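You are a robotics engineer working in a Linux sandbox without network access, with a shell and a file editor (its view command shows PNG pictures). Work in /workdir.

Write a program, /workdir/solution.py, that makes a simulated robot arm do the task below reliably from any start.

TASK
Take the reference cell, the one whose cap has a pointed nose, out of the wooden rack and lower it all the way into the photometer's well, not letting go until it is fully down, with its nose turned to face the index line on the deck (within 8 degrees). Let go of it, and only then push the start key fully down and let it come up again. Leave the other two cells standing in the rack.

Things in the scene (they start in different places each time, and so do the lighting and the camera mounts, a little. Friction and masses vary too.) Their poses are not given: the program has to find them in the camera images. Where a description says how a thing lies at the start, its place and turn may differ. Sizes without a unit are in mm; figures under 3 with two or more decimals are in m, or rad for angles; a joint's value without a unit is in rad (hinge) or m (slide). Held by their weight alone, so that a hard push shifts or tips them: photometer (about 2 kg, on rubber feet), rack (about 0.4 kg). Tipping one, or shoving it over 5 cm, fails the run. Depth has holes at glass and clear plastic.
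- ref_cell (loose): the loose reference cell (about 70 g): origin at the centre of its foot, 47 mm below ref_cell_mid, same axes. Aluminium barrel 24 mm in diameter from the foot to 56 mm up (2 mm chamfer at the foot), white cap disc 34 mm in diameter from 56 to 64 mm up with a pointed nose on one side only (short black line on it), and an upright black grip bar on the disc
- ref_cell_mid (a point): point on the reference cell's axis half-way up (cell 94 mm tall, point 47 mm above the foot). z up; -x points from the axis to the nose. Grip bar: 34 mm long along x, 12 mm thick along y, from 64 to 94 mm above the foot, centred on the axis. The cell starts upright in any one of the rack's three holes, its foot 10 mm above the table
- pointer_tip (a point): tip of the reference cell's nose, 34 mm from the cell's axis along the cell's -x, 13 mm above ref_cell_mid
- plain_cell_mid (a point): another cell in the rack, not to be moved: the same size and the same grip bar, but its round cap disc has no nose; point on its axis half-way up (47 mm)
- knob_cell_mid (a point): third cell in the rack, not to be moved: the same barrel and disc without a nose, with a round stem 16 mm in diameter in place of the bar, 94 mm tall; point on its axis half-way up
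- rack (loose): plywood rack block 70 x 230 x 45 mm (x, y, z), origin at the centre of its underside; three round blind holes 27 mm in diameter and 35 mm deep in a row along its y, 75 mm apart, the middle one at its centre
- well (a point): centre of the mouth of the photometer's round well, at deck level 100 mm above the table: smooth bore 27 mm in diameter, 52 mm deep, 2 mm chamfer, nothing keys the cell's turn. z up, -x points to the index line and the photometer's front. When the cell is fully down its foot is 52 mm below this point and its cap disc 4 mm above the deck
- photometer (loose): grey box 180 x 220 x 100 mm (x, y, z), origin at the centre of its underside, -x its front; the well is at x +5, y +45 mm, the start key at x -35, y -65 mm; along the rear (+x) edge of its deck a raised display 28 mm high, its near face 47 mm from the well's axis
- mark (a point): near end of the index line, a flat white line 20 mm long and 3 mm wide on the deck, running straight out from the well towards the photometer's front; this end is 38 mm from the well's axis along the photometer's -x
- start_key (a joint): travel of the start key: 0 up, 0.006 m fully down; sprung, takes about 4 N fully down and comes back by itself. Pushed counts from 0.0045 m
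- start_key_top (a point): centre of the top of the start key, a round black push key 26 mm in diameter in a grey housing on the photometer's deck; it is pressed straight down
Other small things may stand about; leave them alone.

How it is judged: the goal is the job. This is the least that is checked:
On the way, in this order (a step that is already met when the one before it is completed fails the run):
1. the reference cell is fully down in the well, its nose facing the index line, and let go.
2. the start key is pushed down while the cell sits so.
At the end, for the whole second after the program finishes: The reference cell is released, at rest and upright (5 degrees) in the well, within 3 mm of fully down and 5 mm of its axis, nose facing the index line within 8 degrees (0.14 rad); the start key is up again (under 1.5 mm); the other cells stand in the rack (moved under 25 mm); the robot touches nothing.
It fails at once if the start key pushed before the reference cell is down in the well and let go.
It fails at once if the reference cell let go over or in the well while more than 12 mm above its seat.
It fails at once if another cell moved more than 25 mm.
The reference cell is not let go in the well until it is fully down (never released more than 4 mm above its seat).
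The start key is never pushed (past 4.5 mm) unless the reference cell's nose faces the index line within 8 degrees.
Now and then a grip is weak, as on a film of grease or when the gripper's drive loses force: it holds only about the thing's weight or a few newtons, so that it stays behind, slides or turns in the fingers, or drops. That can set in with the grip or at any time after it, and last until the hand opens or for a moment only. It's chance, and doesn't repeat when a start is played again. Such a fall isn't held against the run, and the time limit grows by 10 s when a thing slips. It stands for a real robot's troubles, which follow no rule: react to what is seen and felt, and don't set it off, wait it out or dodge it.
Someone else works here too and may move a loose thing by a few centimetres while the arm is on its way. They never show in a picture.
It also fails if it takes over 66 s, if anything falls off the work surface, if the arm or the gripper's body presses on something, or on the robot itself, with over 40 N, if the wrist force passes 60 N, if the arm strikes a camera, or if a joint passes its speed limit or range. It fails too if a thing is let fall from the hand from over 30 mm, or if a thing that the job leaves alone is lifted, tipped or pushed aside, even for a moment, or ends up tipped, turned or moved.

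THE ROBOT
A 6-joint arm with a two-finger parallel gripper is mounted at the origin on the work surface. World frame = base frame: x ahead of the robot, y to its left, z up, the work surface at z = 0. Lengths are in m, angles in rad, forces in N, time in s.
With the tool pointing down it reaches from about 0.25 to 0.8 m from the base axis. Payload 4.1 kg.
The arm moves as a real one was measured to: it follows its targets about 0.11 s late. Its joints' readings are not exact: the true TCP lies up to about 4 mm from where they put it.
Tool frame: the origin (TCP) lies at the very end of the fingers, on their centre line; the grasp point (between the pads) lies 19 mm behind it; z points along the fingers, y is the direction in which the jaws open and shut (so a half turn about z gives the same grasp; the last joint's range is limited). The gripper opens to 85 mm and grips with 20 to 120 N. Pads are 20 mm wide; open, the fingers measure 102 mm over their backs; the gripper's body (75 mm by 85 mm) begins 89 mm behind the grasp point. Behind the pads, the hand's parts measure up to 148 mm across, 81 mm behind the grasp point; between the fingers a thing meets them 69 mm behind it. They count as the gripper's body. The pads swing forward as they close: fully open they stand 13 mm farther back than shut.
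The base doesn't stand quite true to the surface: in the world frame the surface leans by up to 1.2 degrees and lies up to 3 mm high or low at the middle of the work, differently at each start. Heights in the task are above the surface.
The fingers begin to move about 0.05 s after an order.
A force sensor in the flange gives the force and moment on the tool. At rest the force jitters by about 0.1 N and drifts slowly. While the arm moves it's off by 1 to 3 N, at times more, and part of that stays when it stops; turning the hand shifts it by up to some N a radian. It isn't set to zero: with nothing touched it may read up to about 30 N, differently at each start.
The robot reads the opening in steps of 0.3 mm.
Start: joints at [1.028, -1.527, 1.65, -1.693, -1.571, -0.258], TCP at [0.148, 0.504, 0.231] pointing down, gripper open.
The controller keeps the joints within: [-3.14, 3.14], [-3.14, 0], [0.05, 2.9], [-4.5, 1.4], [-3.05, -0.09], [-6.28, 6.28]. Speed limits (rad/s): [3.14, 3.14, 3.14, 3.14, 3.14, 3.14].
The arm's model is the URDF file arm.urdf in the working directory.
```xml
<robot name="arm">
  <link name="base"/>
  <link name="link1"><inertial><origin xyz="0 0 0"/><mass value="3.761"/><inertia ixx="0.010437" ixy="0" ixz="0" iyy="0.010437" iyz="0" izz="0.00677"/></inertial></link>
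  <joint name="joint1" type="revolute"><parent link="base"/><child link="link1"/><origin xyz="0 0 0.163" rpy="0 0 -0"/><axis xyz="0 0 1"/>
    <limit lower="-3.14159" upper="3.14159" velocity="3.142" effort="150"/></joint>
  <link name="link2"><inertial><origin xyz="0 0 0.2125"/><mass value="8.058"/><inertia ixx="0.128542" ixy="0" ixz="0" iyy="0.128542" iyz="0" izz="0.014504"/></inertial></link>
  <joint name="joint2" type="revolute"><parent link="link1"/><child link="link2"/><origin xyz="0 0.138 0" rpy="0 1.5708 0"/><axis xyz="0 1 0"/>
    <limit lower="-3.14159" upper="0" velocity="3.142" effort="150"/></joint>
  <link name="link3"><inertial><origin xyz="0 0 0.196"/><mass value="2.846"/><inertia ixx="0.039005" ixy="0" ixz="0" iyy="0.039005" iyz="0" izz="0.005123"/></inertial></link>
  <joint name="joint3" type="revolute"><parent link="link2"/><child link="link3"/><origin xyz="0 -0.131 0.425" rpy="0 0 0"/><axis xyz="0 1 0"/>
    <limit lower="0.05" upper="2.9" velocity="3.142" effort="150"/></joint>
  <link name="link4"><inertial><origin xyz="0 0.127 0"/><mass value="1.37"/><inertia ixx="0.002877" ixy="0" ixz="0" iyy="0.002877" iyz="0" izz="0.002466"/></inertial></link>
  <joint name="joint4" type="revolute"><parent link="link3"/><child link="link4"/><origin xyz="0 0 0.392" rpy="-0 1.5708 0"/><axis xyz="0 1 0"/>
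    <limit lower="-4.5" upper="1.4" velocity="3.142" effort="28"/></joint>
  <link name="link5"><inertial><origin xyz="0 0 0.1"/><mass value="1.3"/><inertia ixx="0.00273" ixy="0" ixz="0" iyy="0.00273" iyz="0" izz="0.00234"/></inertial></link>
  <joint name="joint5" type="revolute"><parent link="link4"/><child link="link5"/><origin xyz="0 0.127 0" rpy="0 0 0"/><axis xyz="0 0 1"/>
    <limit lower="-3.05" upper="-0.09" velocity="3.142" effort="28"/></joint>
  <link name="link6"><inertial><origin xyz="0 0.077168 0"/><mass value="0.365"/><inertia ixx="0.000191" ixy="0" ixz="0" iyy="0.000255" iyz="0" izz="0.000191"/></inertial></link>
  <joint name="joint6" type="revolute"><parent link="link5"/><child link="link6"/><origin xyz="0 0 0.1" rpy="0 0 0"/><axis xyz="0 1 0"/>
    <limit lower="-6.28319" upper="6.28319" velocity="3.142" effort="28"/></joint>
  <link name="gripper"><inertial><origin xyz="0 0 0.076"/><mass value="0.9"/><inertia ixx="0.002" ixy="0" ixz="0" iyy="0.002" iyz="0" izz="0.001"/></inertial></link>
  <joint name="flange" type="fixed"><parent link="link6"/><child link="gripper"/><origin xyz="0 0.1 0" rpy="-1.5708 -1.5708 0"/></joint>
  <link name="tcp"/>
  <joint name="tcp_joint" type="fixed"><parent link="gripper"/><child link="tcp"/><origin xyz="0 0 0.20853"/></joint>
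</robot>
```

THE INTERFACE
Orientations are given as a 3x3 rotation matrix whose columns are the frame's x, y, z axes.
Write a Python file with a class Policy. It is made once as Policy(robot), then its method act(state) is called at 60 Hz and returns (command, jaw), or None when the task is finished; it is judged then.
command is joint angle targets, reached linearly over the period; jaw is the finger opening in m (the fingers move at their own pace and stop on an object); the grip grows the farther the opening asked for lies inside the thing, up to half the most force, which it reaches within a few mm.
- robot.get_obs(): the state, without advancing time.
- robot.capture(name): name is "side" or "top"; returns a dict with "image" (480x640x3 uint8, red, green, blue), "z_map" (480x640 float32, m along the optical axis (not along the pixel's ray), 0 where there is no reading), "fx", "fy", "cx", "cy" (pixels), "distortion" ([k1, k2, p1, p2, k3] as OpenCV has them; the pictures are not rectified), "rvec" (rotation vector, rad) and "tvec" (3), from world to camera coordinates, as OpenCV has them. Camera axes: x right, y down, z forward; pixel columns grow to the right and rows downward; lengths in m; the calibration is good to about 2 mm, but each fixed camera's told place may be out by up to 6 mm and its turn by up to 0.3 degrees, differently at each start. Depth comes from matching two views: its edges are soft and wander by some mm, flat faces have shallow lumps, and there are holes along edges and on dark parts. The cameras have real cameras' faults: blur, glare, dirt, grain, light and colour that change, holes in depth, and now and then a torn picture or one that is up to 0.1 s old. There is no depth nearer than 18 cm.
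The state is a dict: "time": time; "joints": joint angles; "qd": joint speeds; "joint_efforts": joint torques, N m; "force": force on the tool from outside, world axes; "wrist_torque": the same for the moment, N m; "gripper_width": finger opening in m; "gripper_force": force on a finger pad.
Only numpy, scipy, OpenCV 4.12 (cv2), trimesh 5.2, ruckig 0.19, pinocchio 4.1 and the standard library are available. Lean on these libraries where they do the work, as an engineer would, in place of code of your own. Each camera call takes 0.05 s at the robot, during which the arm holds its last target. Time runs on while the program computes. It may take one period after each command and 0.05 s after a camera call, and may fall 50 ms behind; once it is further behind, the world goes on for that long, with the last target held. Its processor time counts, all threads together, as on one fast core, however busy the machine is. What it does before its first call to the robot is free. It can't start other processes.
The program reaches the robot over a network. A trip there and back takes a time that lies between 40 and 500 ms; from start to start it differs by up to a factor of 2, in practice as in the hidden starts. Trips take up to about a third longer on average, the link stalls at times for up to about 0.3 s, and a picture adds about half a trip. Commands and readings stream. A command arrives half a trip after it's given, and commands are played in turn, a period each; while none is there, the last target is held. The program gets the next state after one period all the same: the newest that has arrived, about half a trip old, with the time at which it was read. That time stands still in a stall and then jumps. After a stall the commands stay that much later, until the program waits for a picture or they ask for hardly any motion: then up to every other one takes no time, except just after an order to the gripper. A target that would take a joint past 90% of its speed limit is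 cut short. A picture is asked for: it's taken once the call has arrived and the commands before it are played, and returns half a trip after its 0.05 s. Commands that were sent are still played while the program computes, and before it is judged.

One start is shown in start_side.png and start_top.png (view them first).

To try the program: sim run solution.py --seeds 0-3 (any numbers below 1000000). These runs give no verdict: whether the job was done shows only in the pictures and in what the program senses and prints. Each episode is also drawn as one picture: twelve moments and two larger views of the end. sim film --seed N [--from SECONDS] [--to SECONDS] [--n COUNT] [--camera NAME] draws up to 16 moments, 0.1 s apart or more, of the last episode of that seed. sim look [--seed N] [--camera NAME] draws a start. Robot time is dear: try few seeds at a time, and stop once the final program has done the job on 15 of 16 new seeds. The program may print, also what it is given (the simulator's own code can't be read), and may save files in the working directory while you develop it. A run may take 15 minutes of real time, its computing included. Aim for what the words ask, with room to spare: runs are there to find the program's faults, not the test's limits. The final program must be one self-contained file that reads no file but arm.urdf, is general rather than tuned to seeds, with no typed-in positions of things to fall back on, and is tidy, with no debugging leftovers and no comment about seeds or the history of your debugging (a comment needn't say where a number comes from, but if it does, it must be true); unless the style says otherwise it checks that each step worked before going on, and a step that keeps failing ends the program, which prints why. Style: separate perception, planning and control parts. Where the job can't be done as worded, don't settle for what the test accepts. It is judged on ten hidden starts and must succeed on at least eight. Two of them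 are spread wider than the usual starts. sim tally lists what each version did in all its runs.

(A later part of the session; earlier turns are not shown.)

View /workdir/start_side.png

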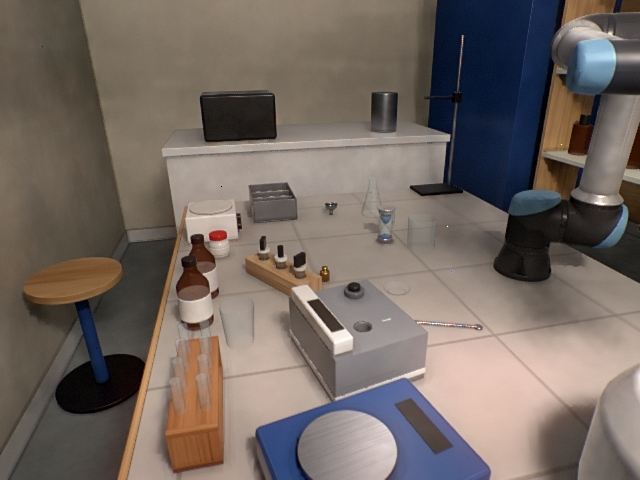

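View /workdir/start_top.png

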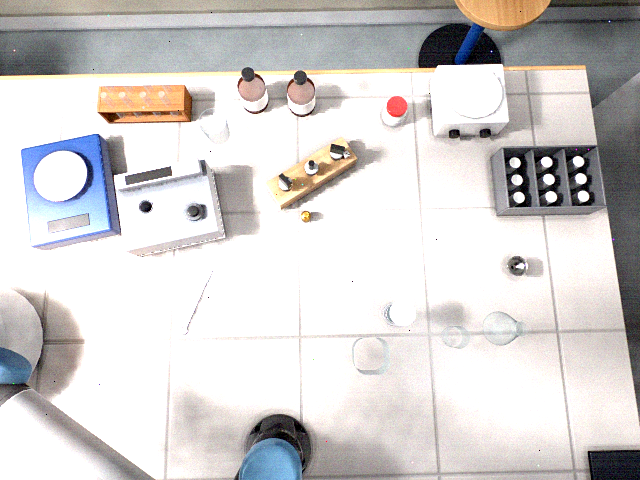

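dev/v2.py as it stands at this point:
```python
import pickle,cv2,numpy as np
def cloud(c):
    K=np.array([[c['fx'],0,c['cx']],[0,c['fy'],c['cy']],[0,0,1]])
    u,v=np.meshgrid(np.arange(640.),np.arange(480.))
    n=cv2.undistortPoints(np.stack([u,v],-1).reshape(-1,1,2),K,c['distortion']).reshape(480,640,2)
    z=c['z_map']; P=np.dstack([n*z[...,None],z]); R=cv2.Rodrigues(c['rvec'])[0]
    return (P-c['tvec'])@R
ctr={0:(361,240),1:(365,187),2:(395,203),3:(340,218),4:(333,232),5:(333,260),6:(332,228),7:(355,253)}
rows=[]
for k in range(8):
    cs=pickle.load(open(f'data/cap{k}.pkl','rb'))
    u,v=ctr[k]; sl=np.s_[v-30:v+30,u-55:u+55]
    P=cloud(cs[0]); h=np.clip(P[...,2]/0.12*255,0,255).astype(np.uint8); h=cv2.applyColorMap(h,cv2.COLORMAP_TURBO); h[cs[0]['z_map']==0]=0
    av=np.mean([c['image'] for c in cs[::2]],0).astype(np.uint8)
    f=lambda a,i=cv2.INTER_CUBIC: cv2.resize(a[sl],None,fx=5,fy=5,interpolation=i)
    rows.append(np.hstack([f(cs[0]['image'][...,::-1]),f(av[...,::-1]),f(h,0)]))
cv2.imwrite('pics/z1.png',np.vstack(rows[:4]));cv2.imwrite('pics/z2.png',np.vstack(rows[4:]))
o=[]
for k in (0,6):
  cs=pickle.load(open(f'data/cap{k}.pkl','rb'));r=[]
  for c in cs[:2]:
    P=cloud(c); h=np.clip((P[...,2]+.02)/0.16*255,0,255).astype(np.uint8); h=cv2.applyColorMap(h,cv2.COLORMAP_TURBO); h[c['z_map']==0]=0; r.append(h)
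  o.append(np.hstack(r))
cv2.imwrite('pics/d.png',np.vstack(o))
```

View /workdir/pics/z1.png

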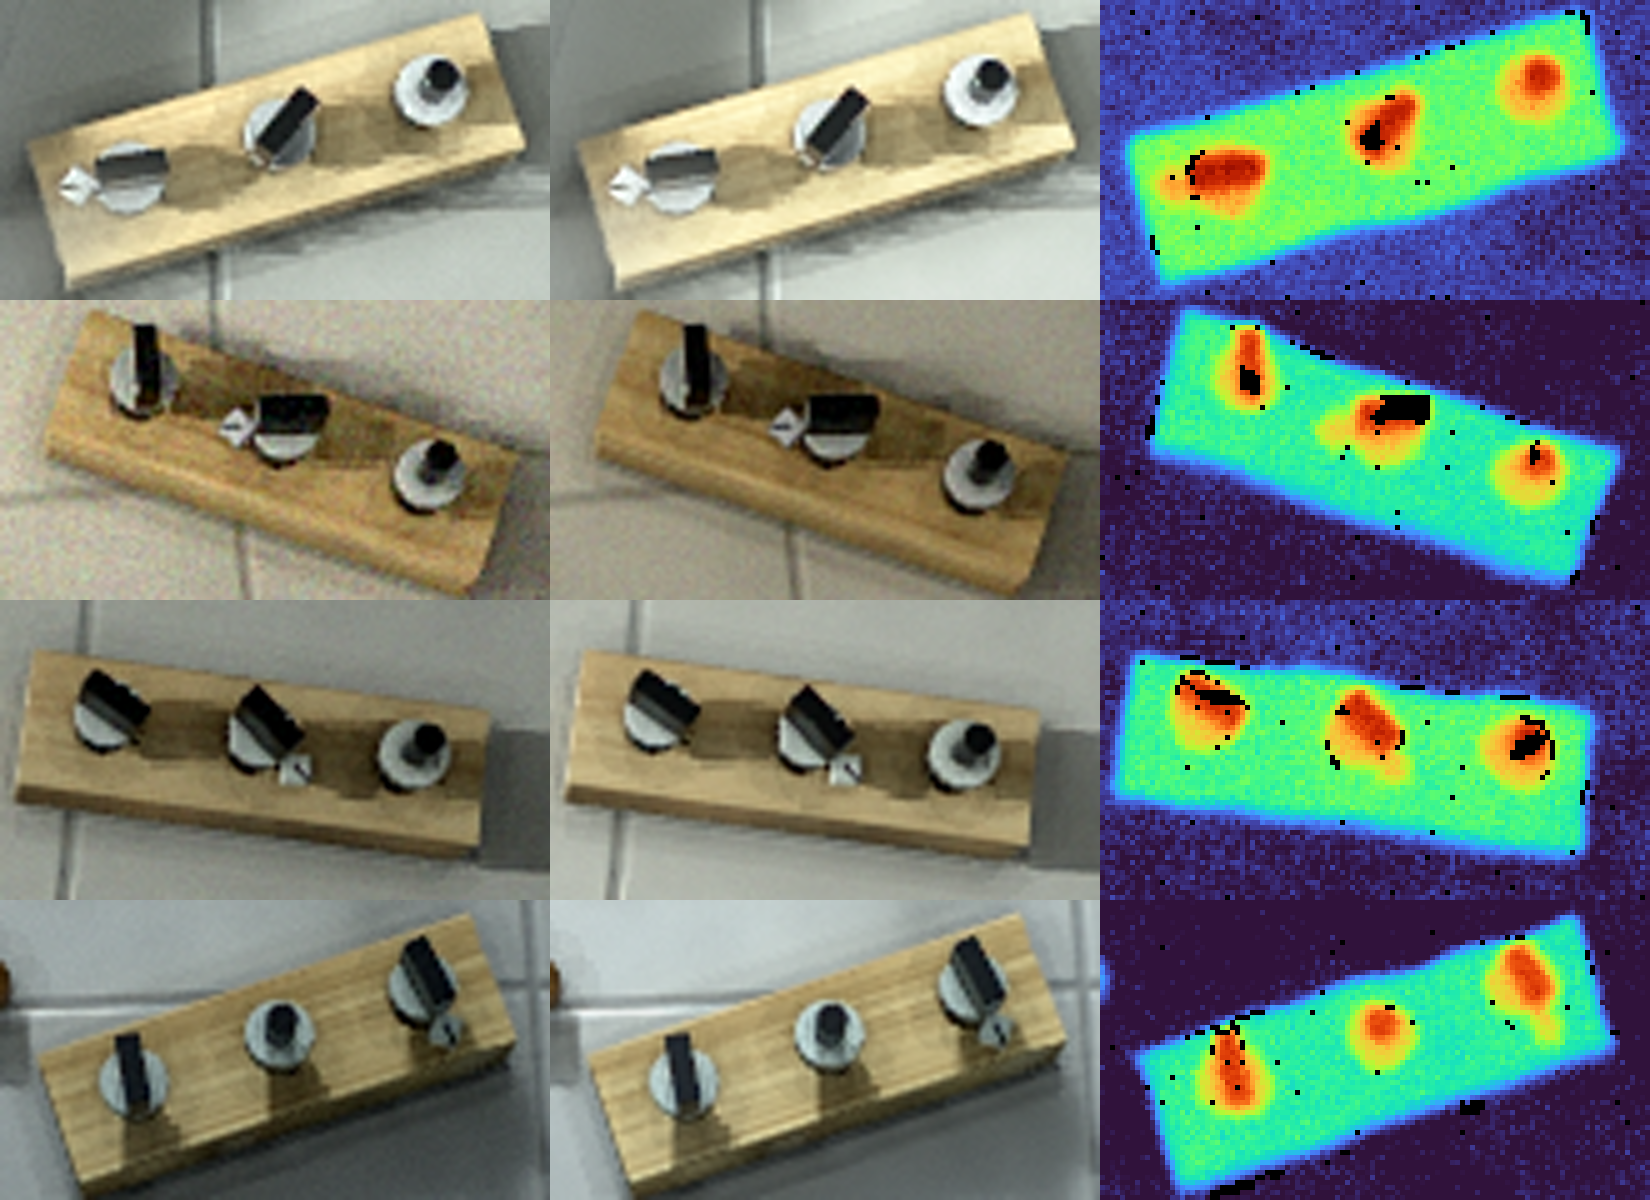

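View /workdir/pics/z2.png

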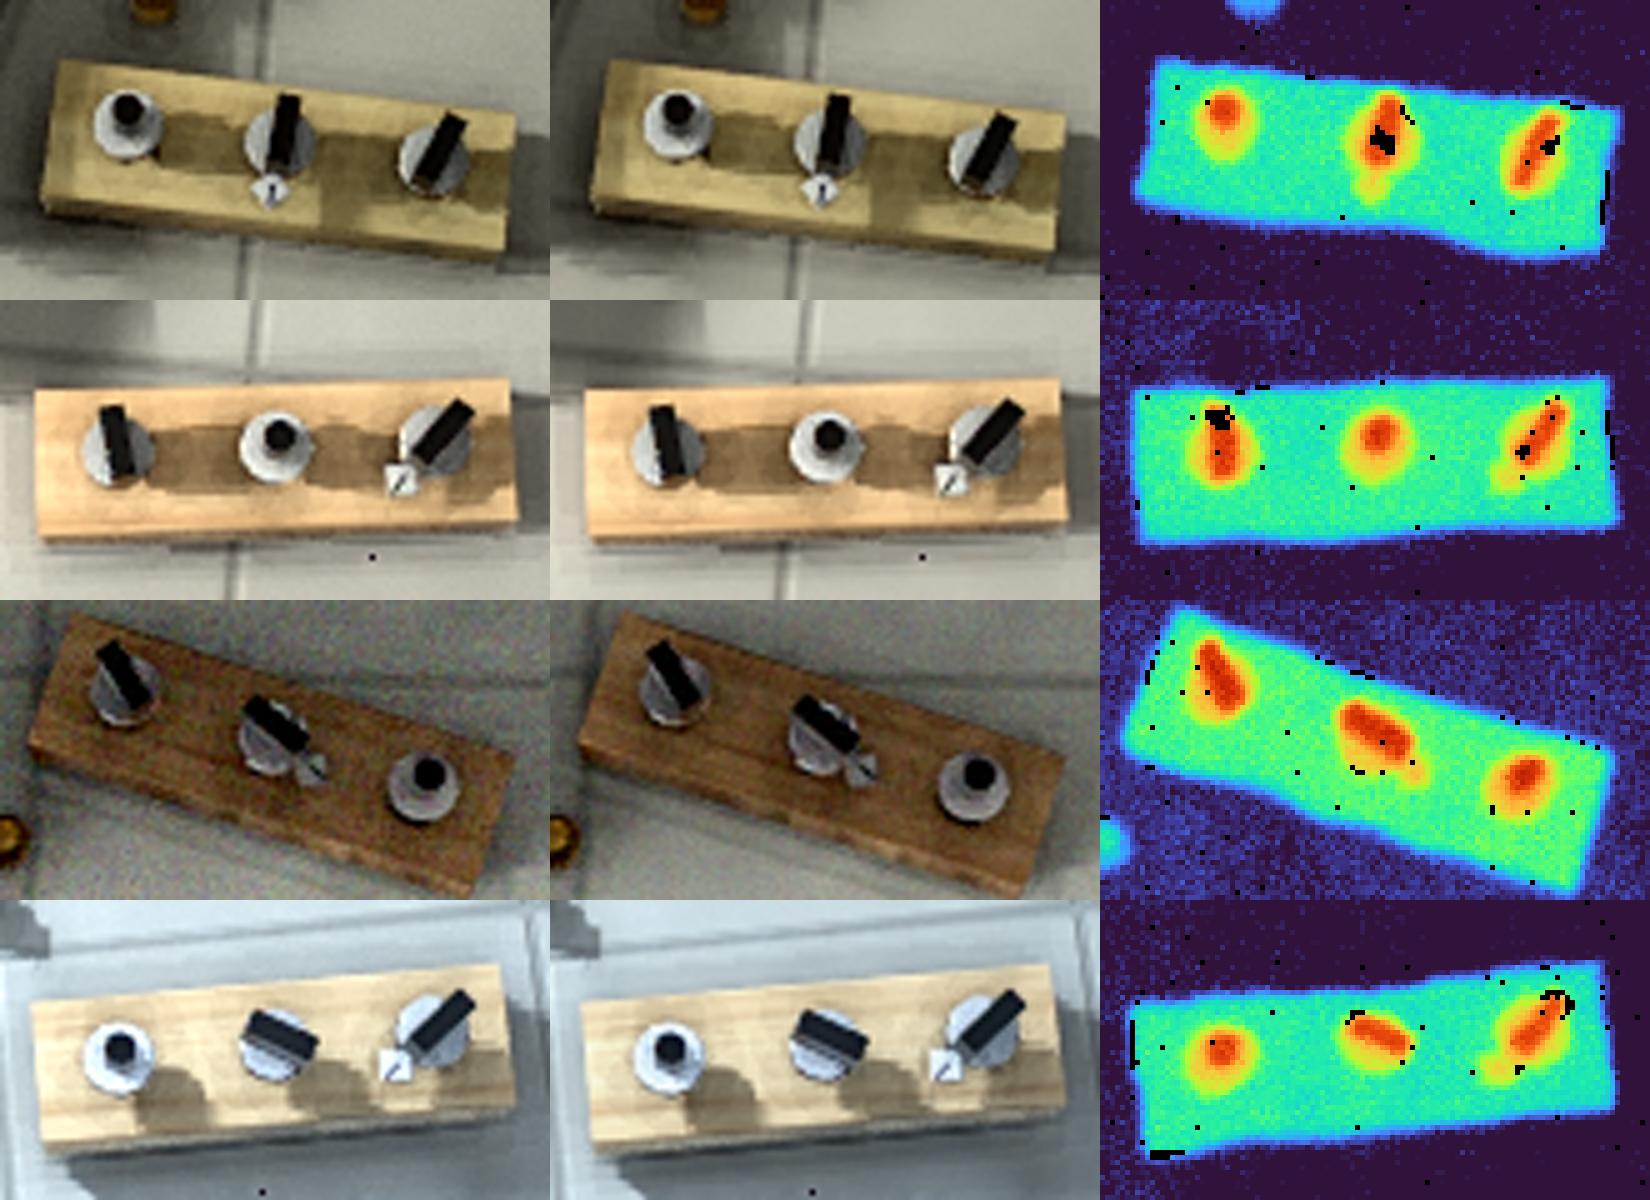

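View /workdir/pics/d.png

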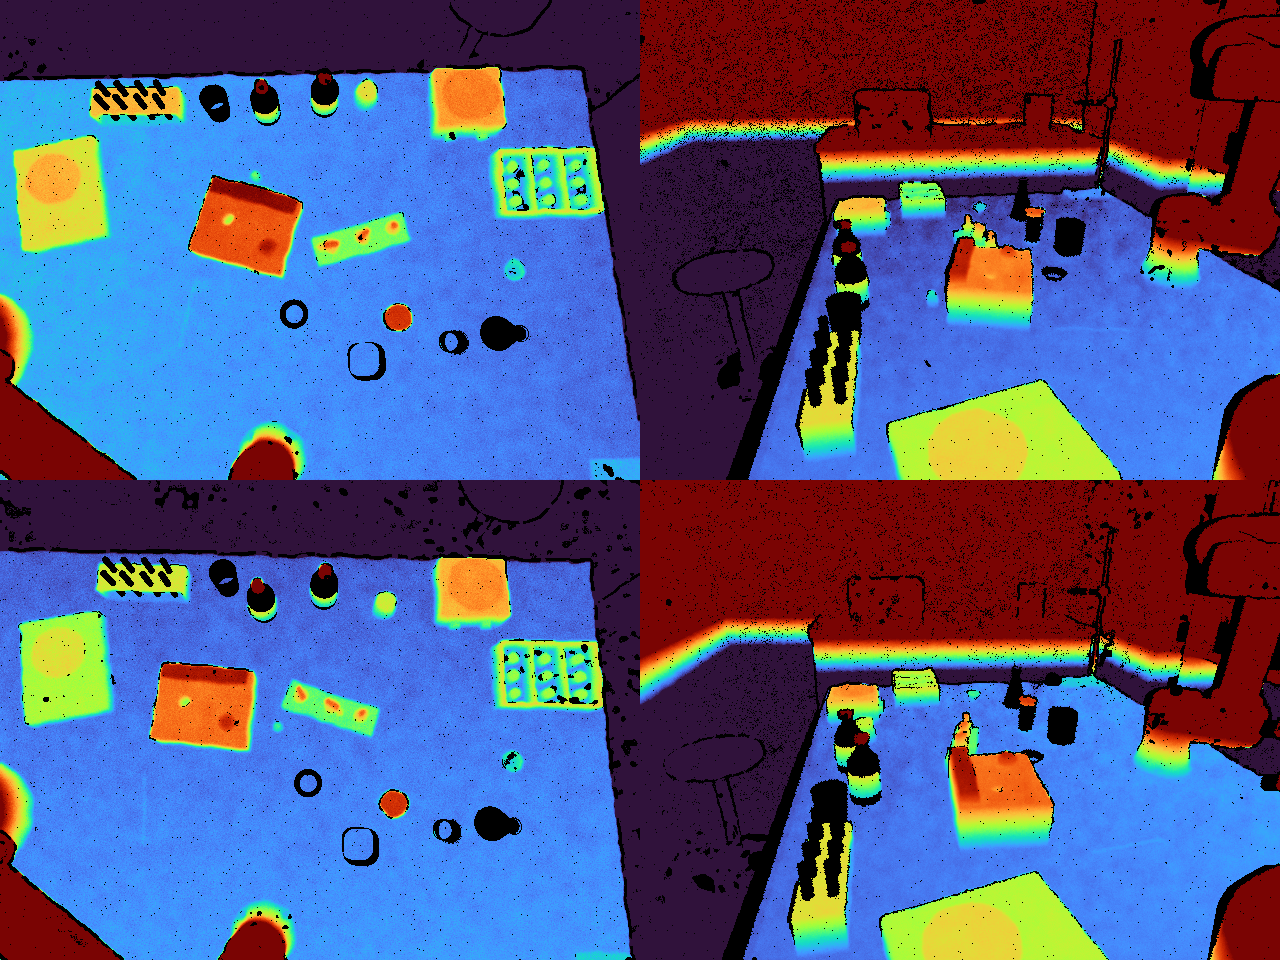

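```bash
cd /workdir; cat > dev/poses.py <<'E'
import pickle,glob
import numpy as np, pinocchio as pin
from scipy.spatial.transform import Rotation as Ro
m=pin.buildModelFromUrdf('arm.urdf'); d=m.createData(); F=m.getFrameId('tcp')
def fk(q):
    pin.framesForwardKinematics(m,d,q); return d.oMf[F].copy()
def ik(p,R,q):
    q=q.copy()
    for _ in range(50):
        T=fk(q); e=np.r_[p-T.translation,pin.log3(R@T.rotation.T)]
        if abs(e).max()<1e-7:break
        J=pin.computeFrameJacobian(m,d,q,F,pin.LOCAL_WORLD_ALIGNED); dq=np.linalg.solve(J,e); q+=dq*min(1,.3/abs(dq).max())
    return q
def down(yaw,tilt=(0,0,0)):
    return Ro.from_rotvec(tilt).as_matrix()@Ro.from_euler('z',yaw).as_matrix()@np.diag([1.,-1,-1])
class Policy:
    def __init__(s,robot): s.r=robot; s.g=s.run(); s.log=[]
    def act(s,st):
        s.st=st; c=next(s.g,None)
        if c is not None: s.log.append((st,c))
        return c
    def run(s):
        q=np.array(s.st['joints']); print(fk(q)); out=[]
        for p,R,j in [((.5,-.15,.19),down(np.pi),.04),((.5,-.15,.19),down(np.pi),0),((.5,.17,.21),down(np.pi),0),((.5,.17,.21),down(np.pi),.04),((.5,.17,.21),down(np.pi/2),.085),
             ((.4,.1,.2),down(np.pi,(-.7,0,0)),0),((.4,.1,.2),down(np.pi,(-.7,0,0)),.04),((.4,0,.2),down(np.pi,(0,-.7,0)),0),((.4,0,.2),down(np.pi,(0,-.7,0)),.04),((.4,-.1,.2),down(np.pi/2,(.7,0,0)),.0)]:
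            q1=ik(np.array(p),R,q); n=int(60*max(.3,abs(q1-q).max()*1.4))
            for i in range(1,n+1):
                t=i/n; yield q+(q1-q)*(t**3*(10-15*t+6*t*t)),j
            q=q1
            for i in range(30): yield q,j
            out.append((s.st,s.r.capture('top'),s.r.capture('side')))
        pickle.dump((out,s.log),open('/workdir/data/poses.pkl','wb'))
E
python - <<'E'
import sys; sys.path.insert(0,'dev')
from poses import *
q=np.array([1.028, -1.527, 1.65, -1.693, -1.571, -0.258]); print(fk(q)); print(ik(np.array([.5,-.15,.19]),down(np.pi),q))
E
sim run dev/poses.py --seeds 0-0; python - <<'E'
import pickle,cv2,numpy as np
out,log=pickle.load(open('/workdir/data/poses.pkl','rb'))
ims=[np.hstack([t['image'],s['image']])[...,::-1] for st,t,s in out]
cv2.imwrite('/workdir/pics/p1.png',np.vstack([ims[i] for i in (0,2,4)]));cv2.imwrite('/workdir/pics/p2.png',np.vstack([ims[i] for i in (5,8,9)]))
for st,_,_ in out: print(st['time'],st['force'].round(2),st['wrist_torque'].round(3),st['gripper_width'],st['gripper_force'])
E
```

View /workdir/pics/p1.png

View /workdir/pics/p2.png

```text
  R =
    0.280958      0.95972 -0.000237199
     0.95972    -0.280958 -0.000794395
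 -0.00082904 -4.45283e-06           -1
  p = 0.147403 0.503652 0.230886

[-0.55105976 -1.51729619  1.74596918 -1.79947858 -1.57079946 -3.69264874]
seed 0: ran (22.84 s)
  peaks (forces smoothed over 0.04 s; joint_speed as a share of its limit): {'wrist_N': 2.92, 'joint_speed': 0.42}
  printed:
      R =
        0.280955     0.959721 -5.10225e-05
        0.959721    -0.280955 -9.85458e-05
    -0.000108911 -2.12804e-05           -1
      p = 0.147504 0.503837 0.231148
seed 0 drawn, picture: /workdir/pics/film_9_0.png
1 run
5.275 [  0.88  10.99 -30.84] [ 0.665 -0.11  -0.009] 0.039897 0.0
6.3417 [  1.07  10.97 -30.96] [ 0.656 -0.098 -0.018] 0.0 0.0
7.975 [  1.12  10.36 -30.91] [ 0.643 -0.123 -0.02 ] 0.0 0.0
9.0417 [  1.26  10.5  -30.78] [ 0.63  -0.122 -0.021] 0.039897 0.0
12.0 [  7.49  18.12 -30.56] [ 0.52  -0.537 -0.188] 0.084909 0.0
14.4167 [  1.09  11.03 -30.08] [ 2.18  -0.104 -0.   ] 0.0 0.0
15.4917 [  1.04  10.71 -30.37] [ 2.176 -0.114 -0.003] 0.039897 0.0
17.8083 [  2.56  10.73 -35.84] [0.625 1.75  0.255] 0.0 0.0
18.8833 [  2.75  10.59 -35.6 ] [0.627 1.748 0.24 ] 0.039897 0.0
21.2417 [  7.05  17.53 -26.06] [-1.304 -0.384 -0.338] 0.0 0.0
```

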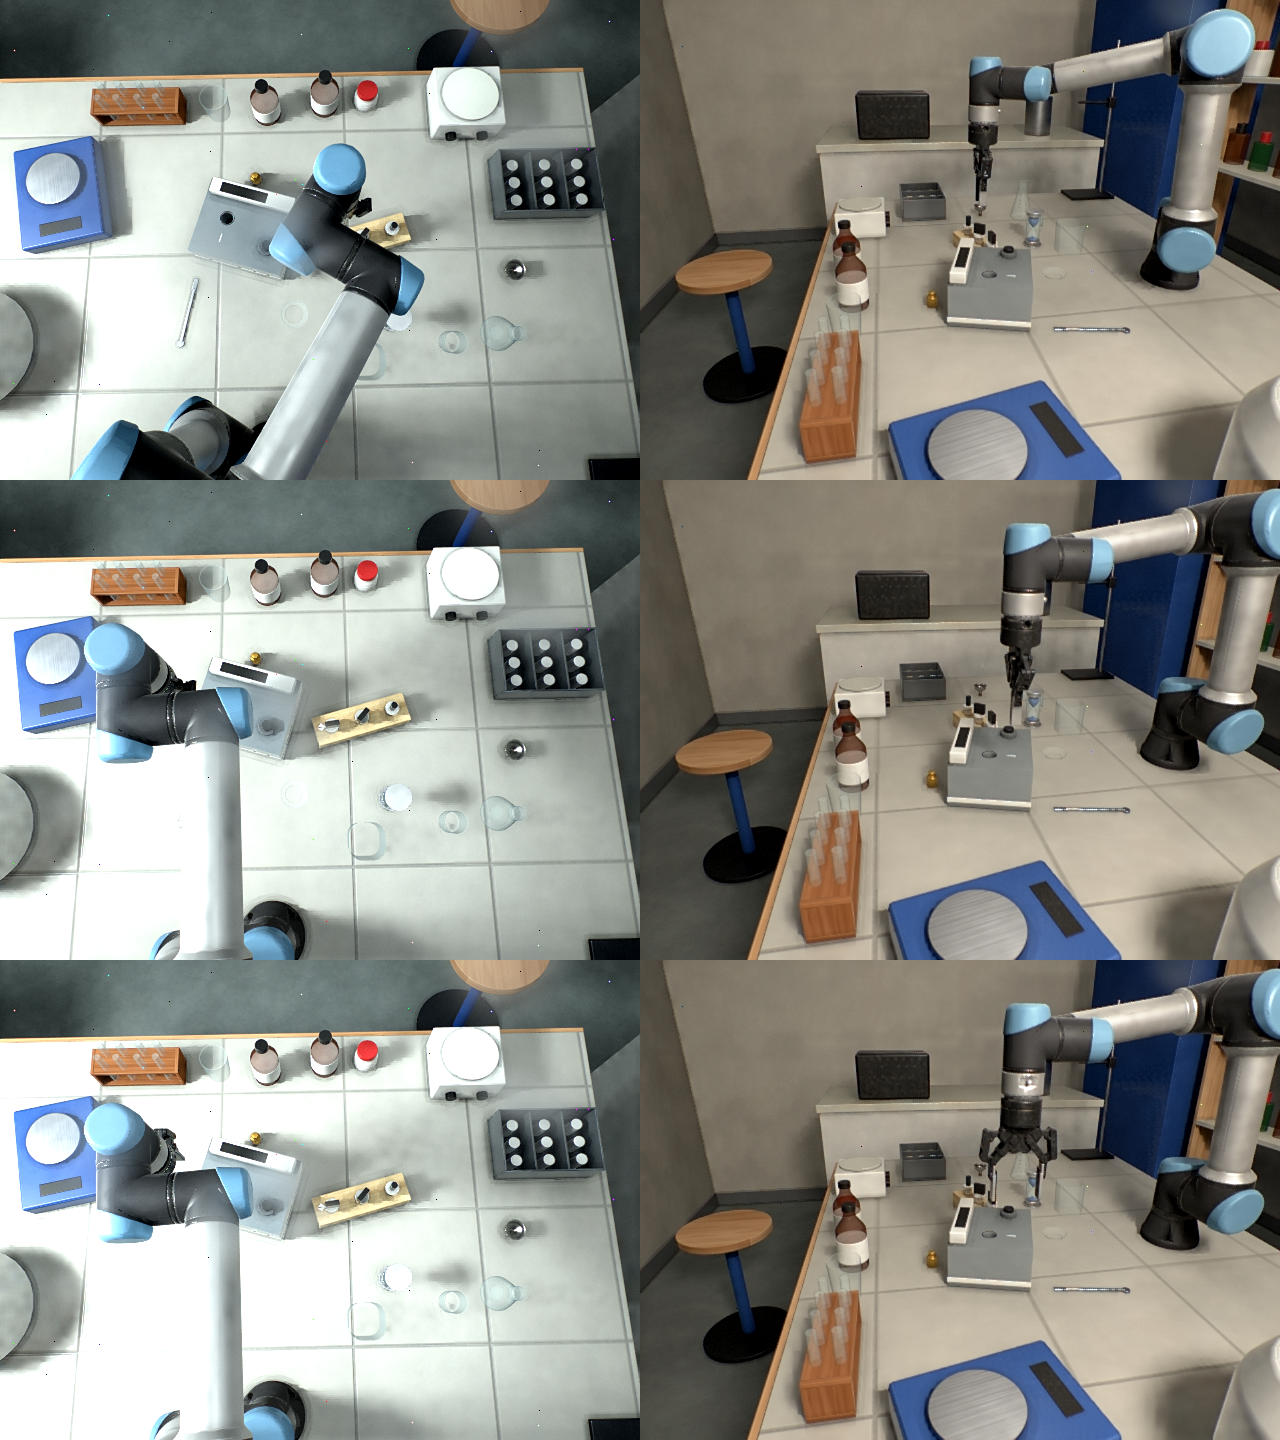

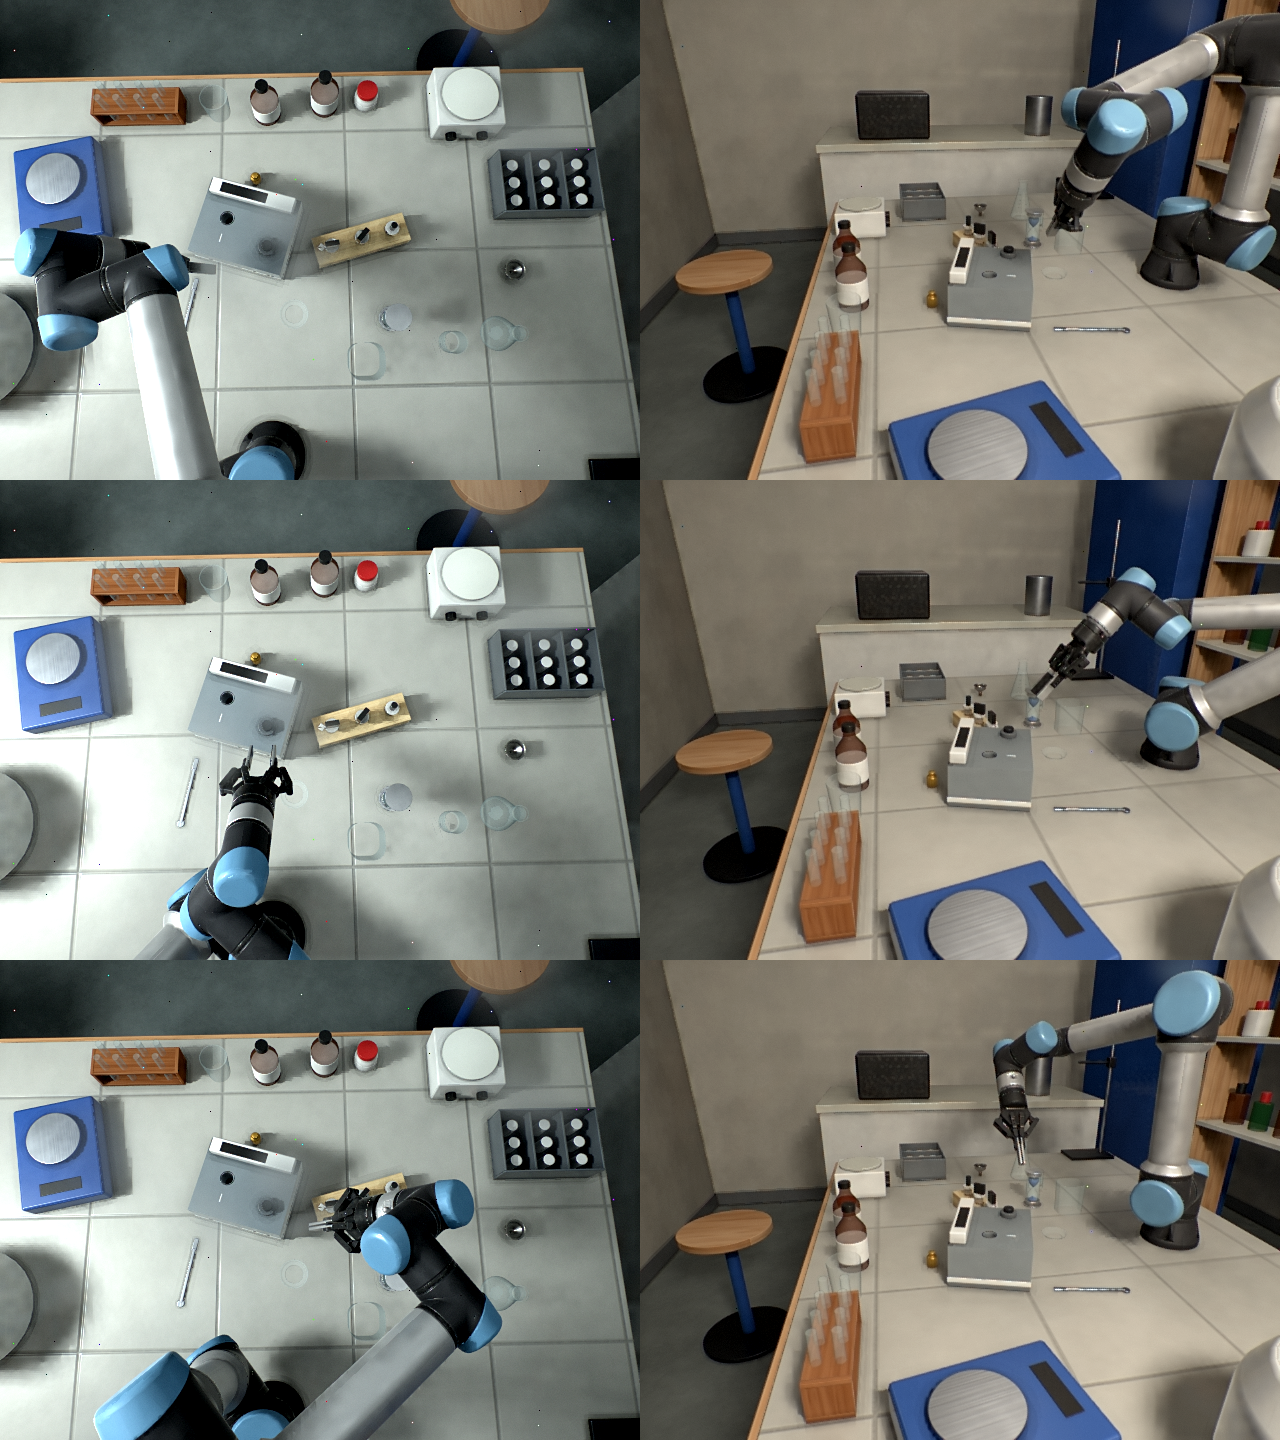

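```bash
cd /workdir; cat > dev/v3.py <<'E'
import sys; sys.path.insert(0,'dev')
from poses import *
import cv2
exec(open('dev/v2.py').read().split('ctr=')[0])
out,log=pickle.load(open('data/poses.pkl','rb'))
def proj(c,p):
    K=np.array([[c['fx'],0,c['cx']],[0,c['fy'],c['cy']],[0,0,1]])
    return cv2.projectPoints(np.array(p,float).reshape(-1,3),c['rvec'],c['tvec'],K,c['distortion'])[0].reshape(-1,2)
rows=[]
for i,off,cam in ((0,-.36,1),(2,-.36,1),(8,0,1),(9,0,1),(4,0,2)):
    c=out[i][cam]; T=fk(out[i][0]['joints']); p=T.translation+off*T.rotation[:,2]
    u,v=proj(c,p)[0].round().astype(int); sl=np.s_[v-40:v+40,u-40:u+40]
    P=cloud(c); L=(P-T.translation)@T.rotation
    h=cv2.applyColorMap(np.clip((L[...,2]-off)/.04*255+128,0,255).astype(np.uint8),cv2.COLORMAP_TURBO); h[c['z_map']==0]=0
    f=lambda a,i=cv2.INTER_CUBIC: cv2.resize(a[sl],None,fx=4,fy=4,interpolation=i)
    a=f(c['image'][...,::-1]).copy(); cv2.circle(a,(162,162),2,(0,0,255))
    rows.append(np.vstack([a,f(h,0)]))
    if off:
        m_=(np.hypot(L[...,0],L[...,1])<.018)&(abs(L[...,2]-off)<.03); print(np.median(L[m_][:,2]),L[m_][:,2].std())
cv2.imwrite('pics/z.png',np.hstack(rows))
# photometer zoom
ctr={0:(248,228),1:(238,250),2:(222,163),3:(192,224),4:(226,198),5:(222,198),6:(205,226),7:(190,190)}
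ims=[]
for k in range(8):
    c=pickle.load(open(f'data/cap{k}.pkl','rb'))[0]; u,v=ctr[k]
    ims.append(cv2.resize(c['image'][v-60:v+60,u-65:u+65,::-1],None,fx=3.4,fy=3.4,interpolation=cv2.INTER_CUBIC))
cv2.imwrite('pics/z1.png',np.vstack([np.hstack(ims[:4]),np.hstack(ims[4:])]))
for k in range(8):
  for c in pickle.load(open(f'data/cap{k}.pkl','rb'))[:2]:
    P=cloud(c)[c['z_map']>0]; P=P[(P[:,0]>.15)&(P[:,0]<.75)&(abs(P[:,1])<.45)&(P[:,2]<.2)]
    w=np.array([0,0,0.])
    A=np.c_[P[:,0]-.5,P[:,1],np.ones(len(P))]
    for th in (.025,.015,.008,.005,.004): i=abs(P[:,2]-A@w)<th; w=np.linalg.lstsq(A[i],P[i,2],rcond=None)[0]
    h=P[:,2]-A@w
    md=lambda z:np.median(h[abs(h-z)<.008])
    print(k,c['name'],np.degrees(w[:2]).round(2),(w[2]*1e3).round(1),'sd',(h[i].std()*1e3).round(1),'deck',round(md(.1)*1e3,1),'rack',round(md(.045)*1e3,1),'disp',round(md(.128)*1e3,1))
E
python dev/v3.py
```

View /workdir/pics/z.png

View /workdir/pics/z1.png

```text
-0.3689298598162893 0.0011904924710095278
-0.3688051785237878 0.0011628150691226045
0 top [-0.09  0.71] 10.1 sd 2.0 deck 99.9 rack 44.7 disp 127.1
0 side [-0.28  0.75] -1.1 sd 1.5 deck 100.8 rack 45.9 disp 128.1
1 top [0.37 0.79] 2.2 sd 2.0 deck 100.6 rack 44.3 disp 127.8
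1 side [0.44 0.9 ] -3.9 sd 1.6 deck 100.5 rack 44.8 disp 128.3
2 top [1.06 0.15] 2.6 sd 2.0 deck 100.3 rack 45.1 disp 127.7
2 side [1.23 0.02] 1.8 sd 1.5 deck 100.1 rack 45.0 disp 128.2
3 top [-1.06  0.21] -0.1 sd 2.0 deck 100.5 rack 45.0 disp 127.3
3 side [-1.15 -0.11] -0.8 sd 1.6 deck 100.5 rack 44.4 disp 127.8
4 top [-0.82 -0.19] -3.1 sd 2.0 deck 100.3 rack 45.4 disp 127.6
4 side [-0.82 -0.04] -2.6 sd 1.6 deck 100.6 rack 45.1 disp 128.6
5 top [0.74 0.89] 2.1 sd 2.0 deck 100.3 rack 44.9 disp 128.3
5 side [0.53 0.91] 1.2 sd 1.6 deck 100.2 rack 44.2 disp 129.0
6 top [-0.76 -0.07] 3.7 sd 2.0 deck 100.4 rack 44.9 disp 128.3
6 side [-0.61  0.19] 4.5 sd 1.6 deck 100.1 rack 44.9 disp 127.5
7 top [-0.07  1.05] 0.8 sd 2.0 deck 100.2 rack 45.0 disp 128.1
7 side [0.04 1.15] -2.0 sd 1.6 deck 100.6 rack 44.3 disp 128.9
```

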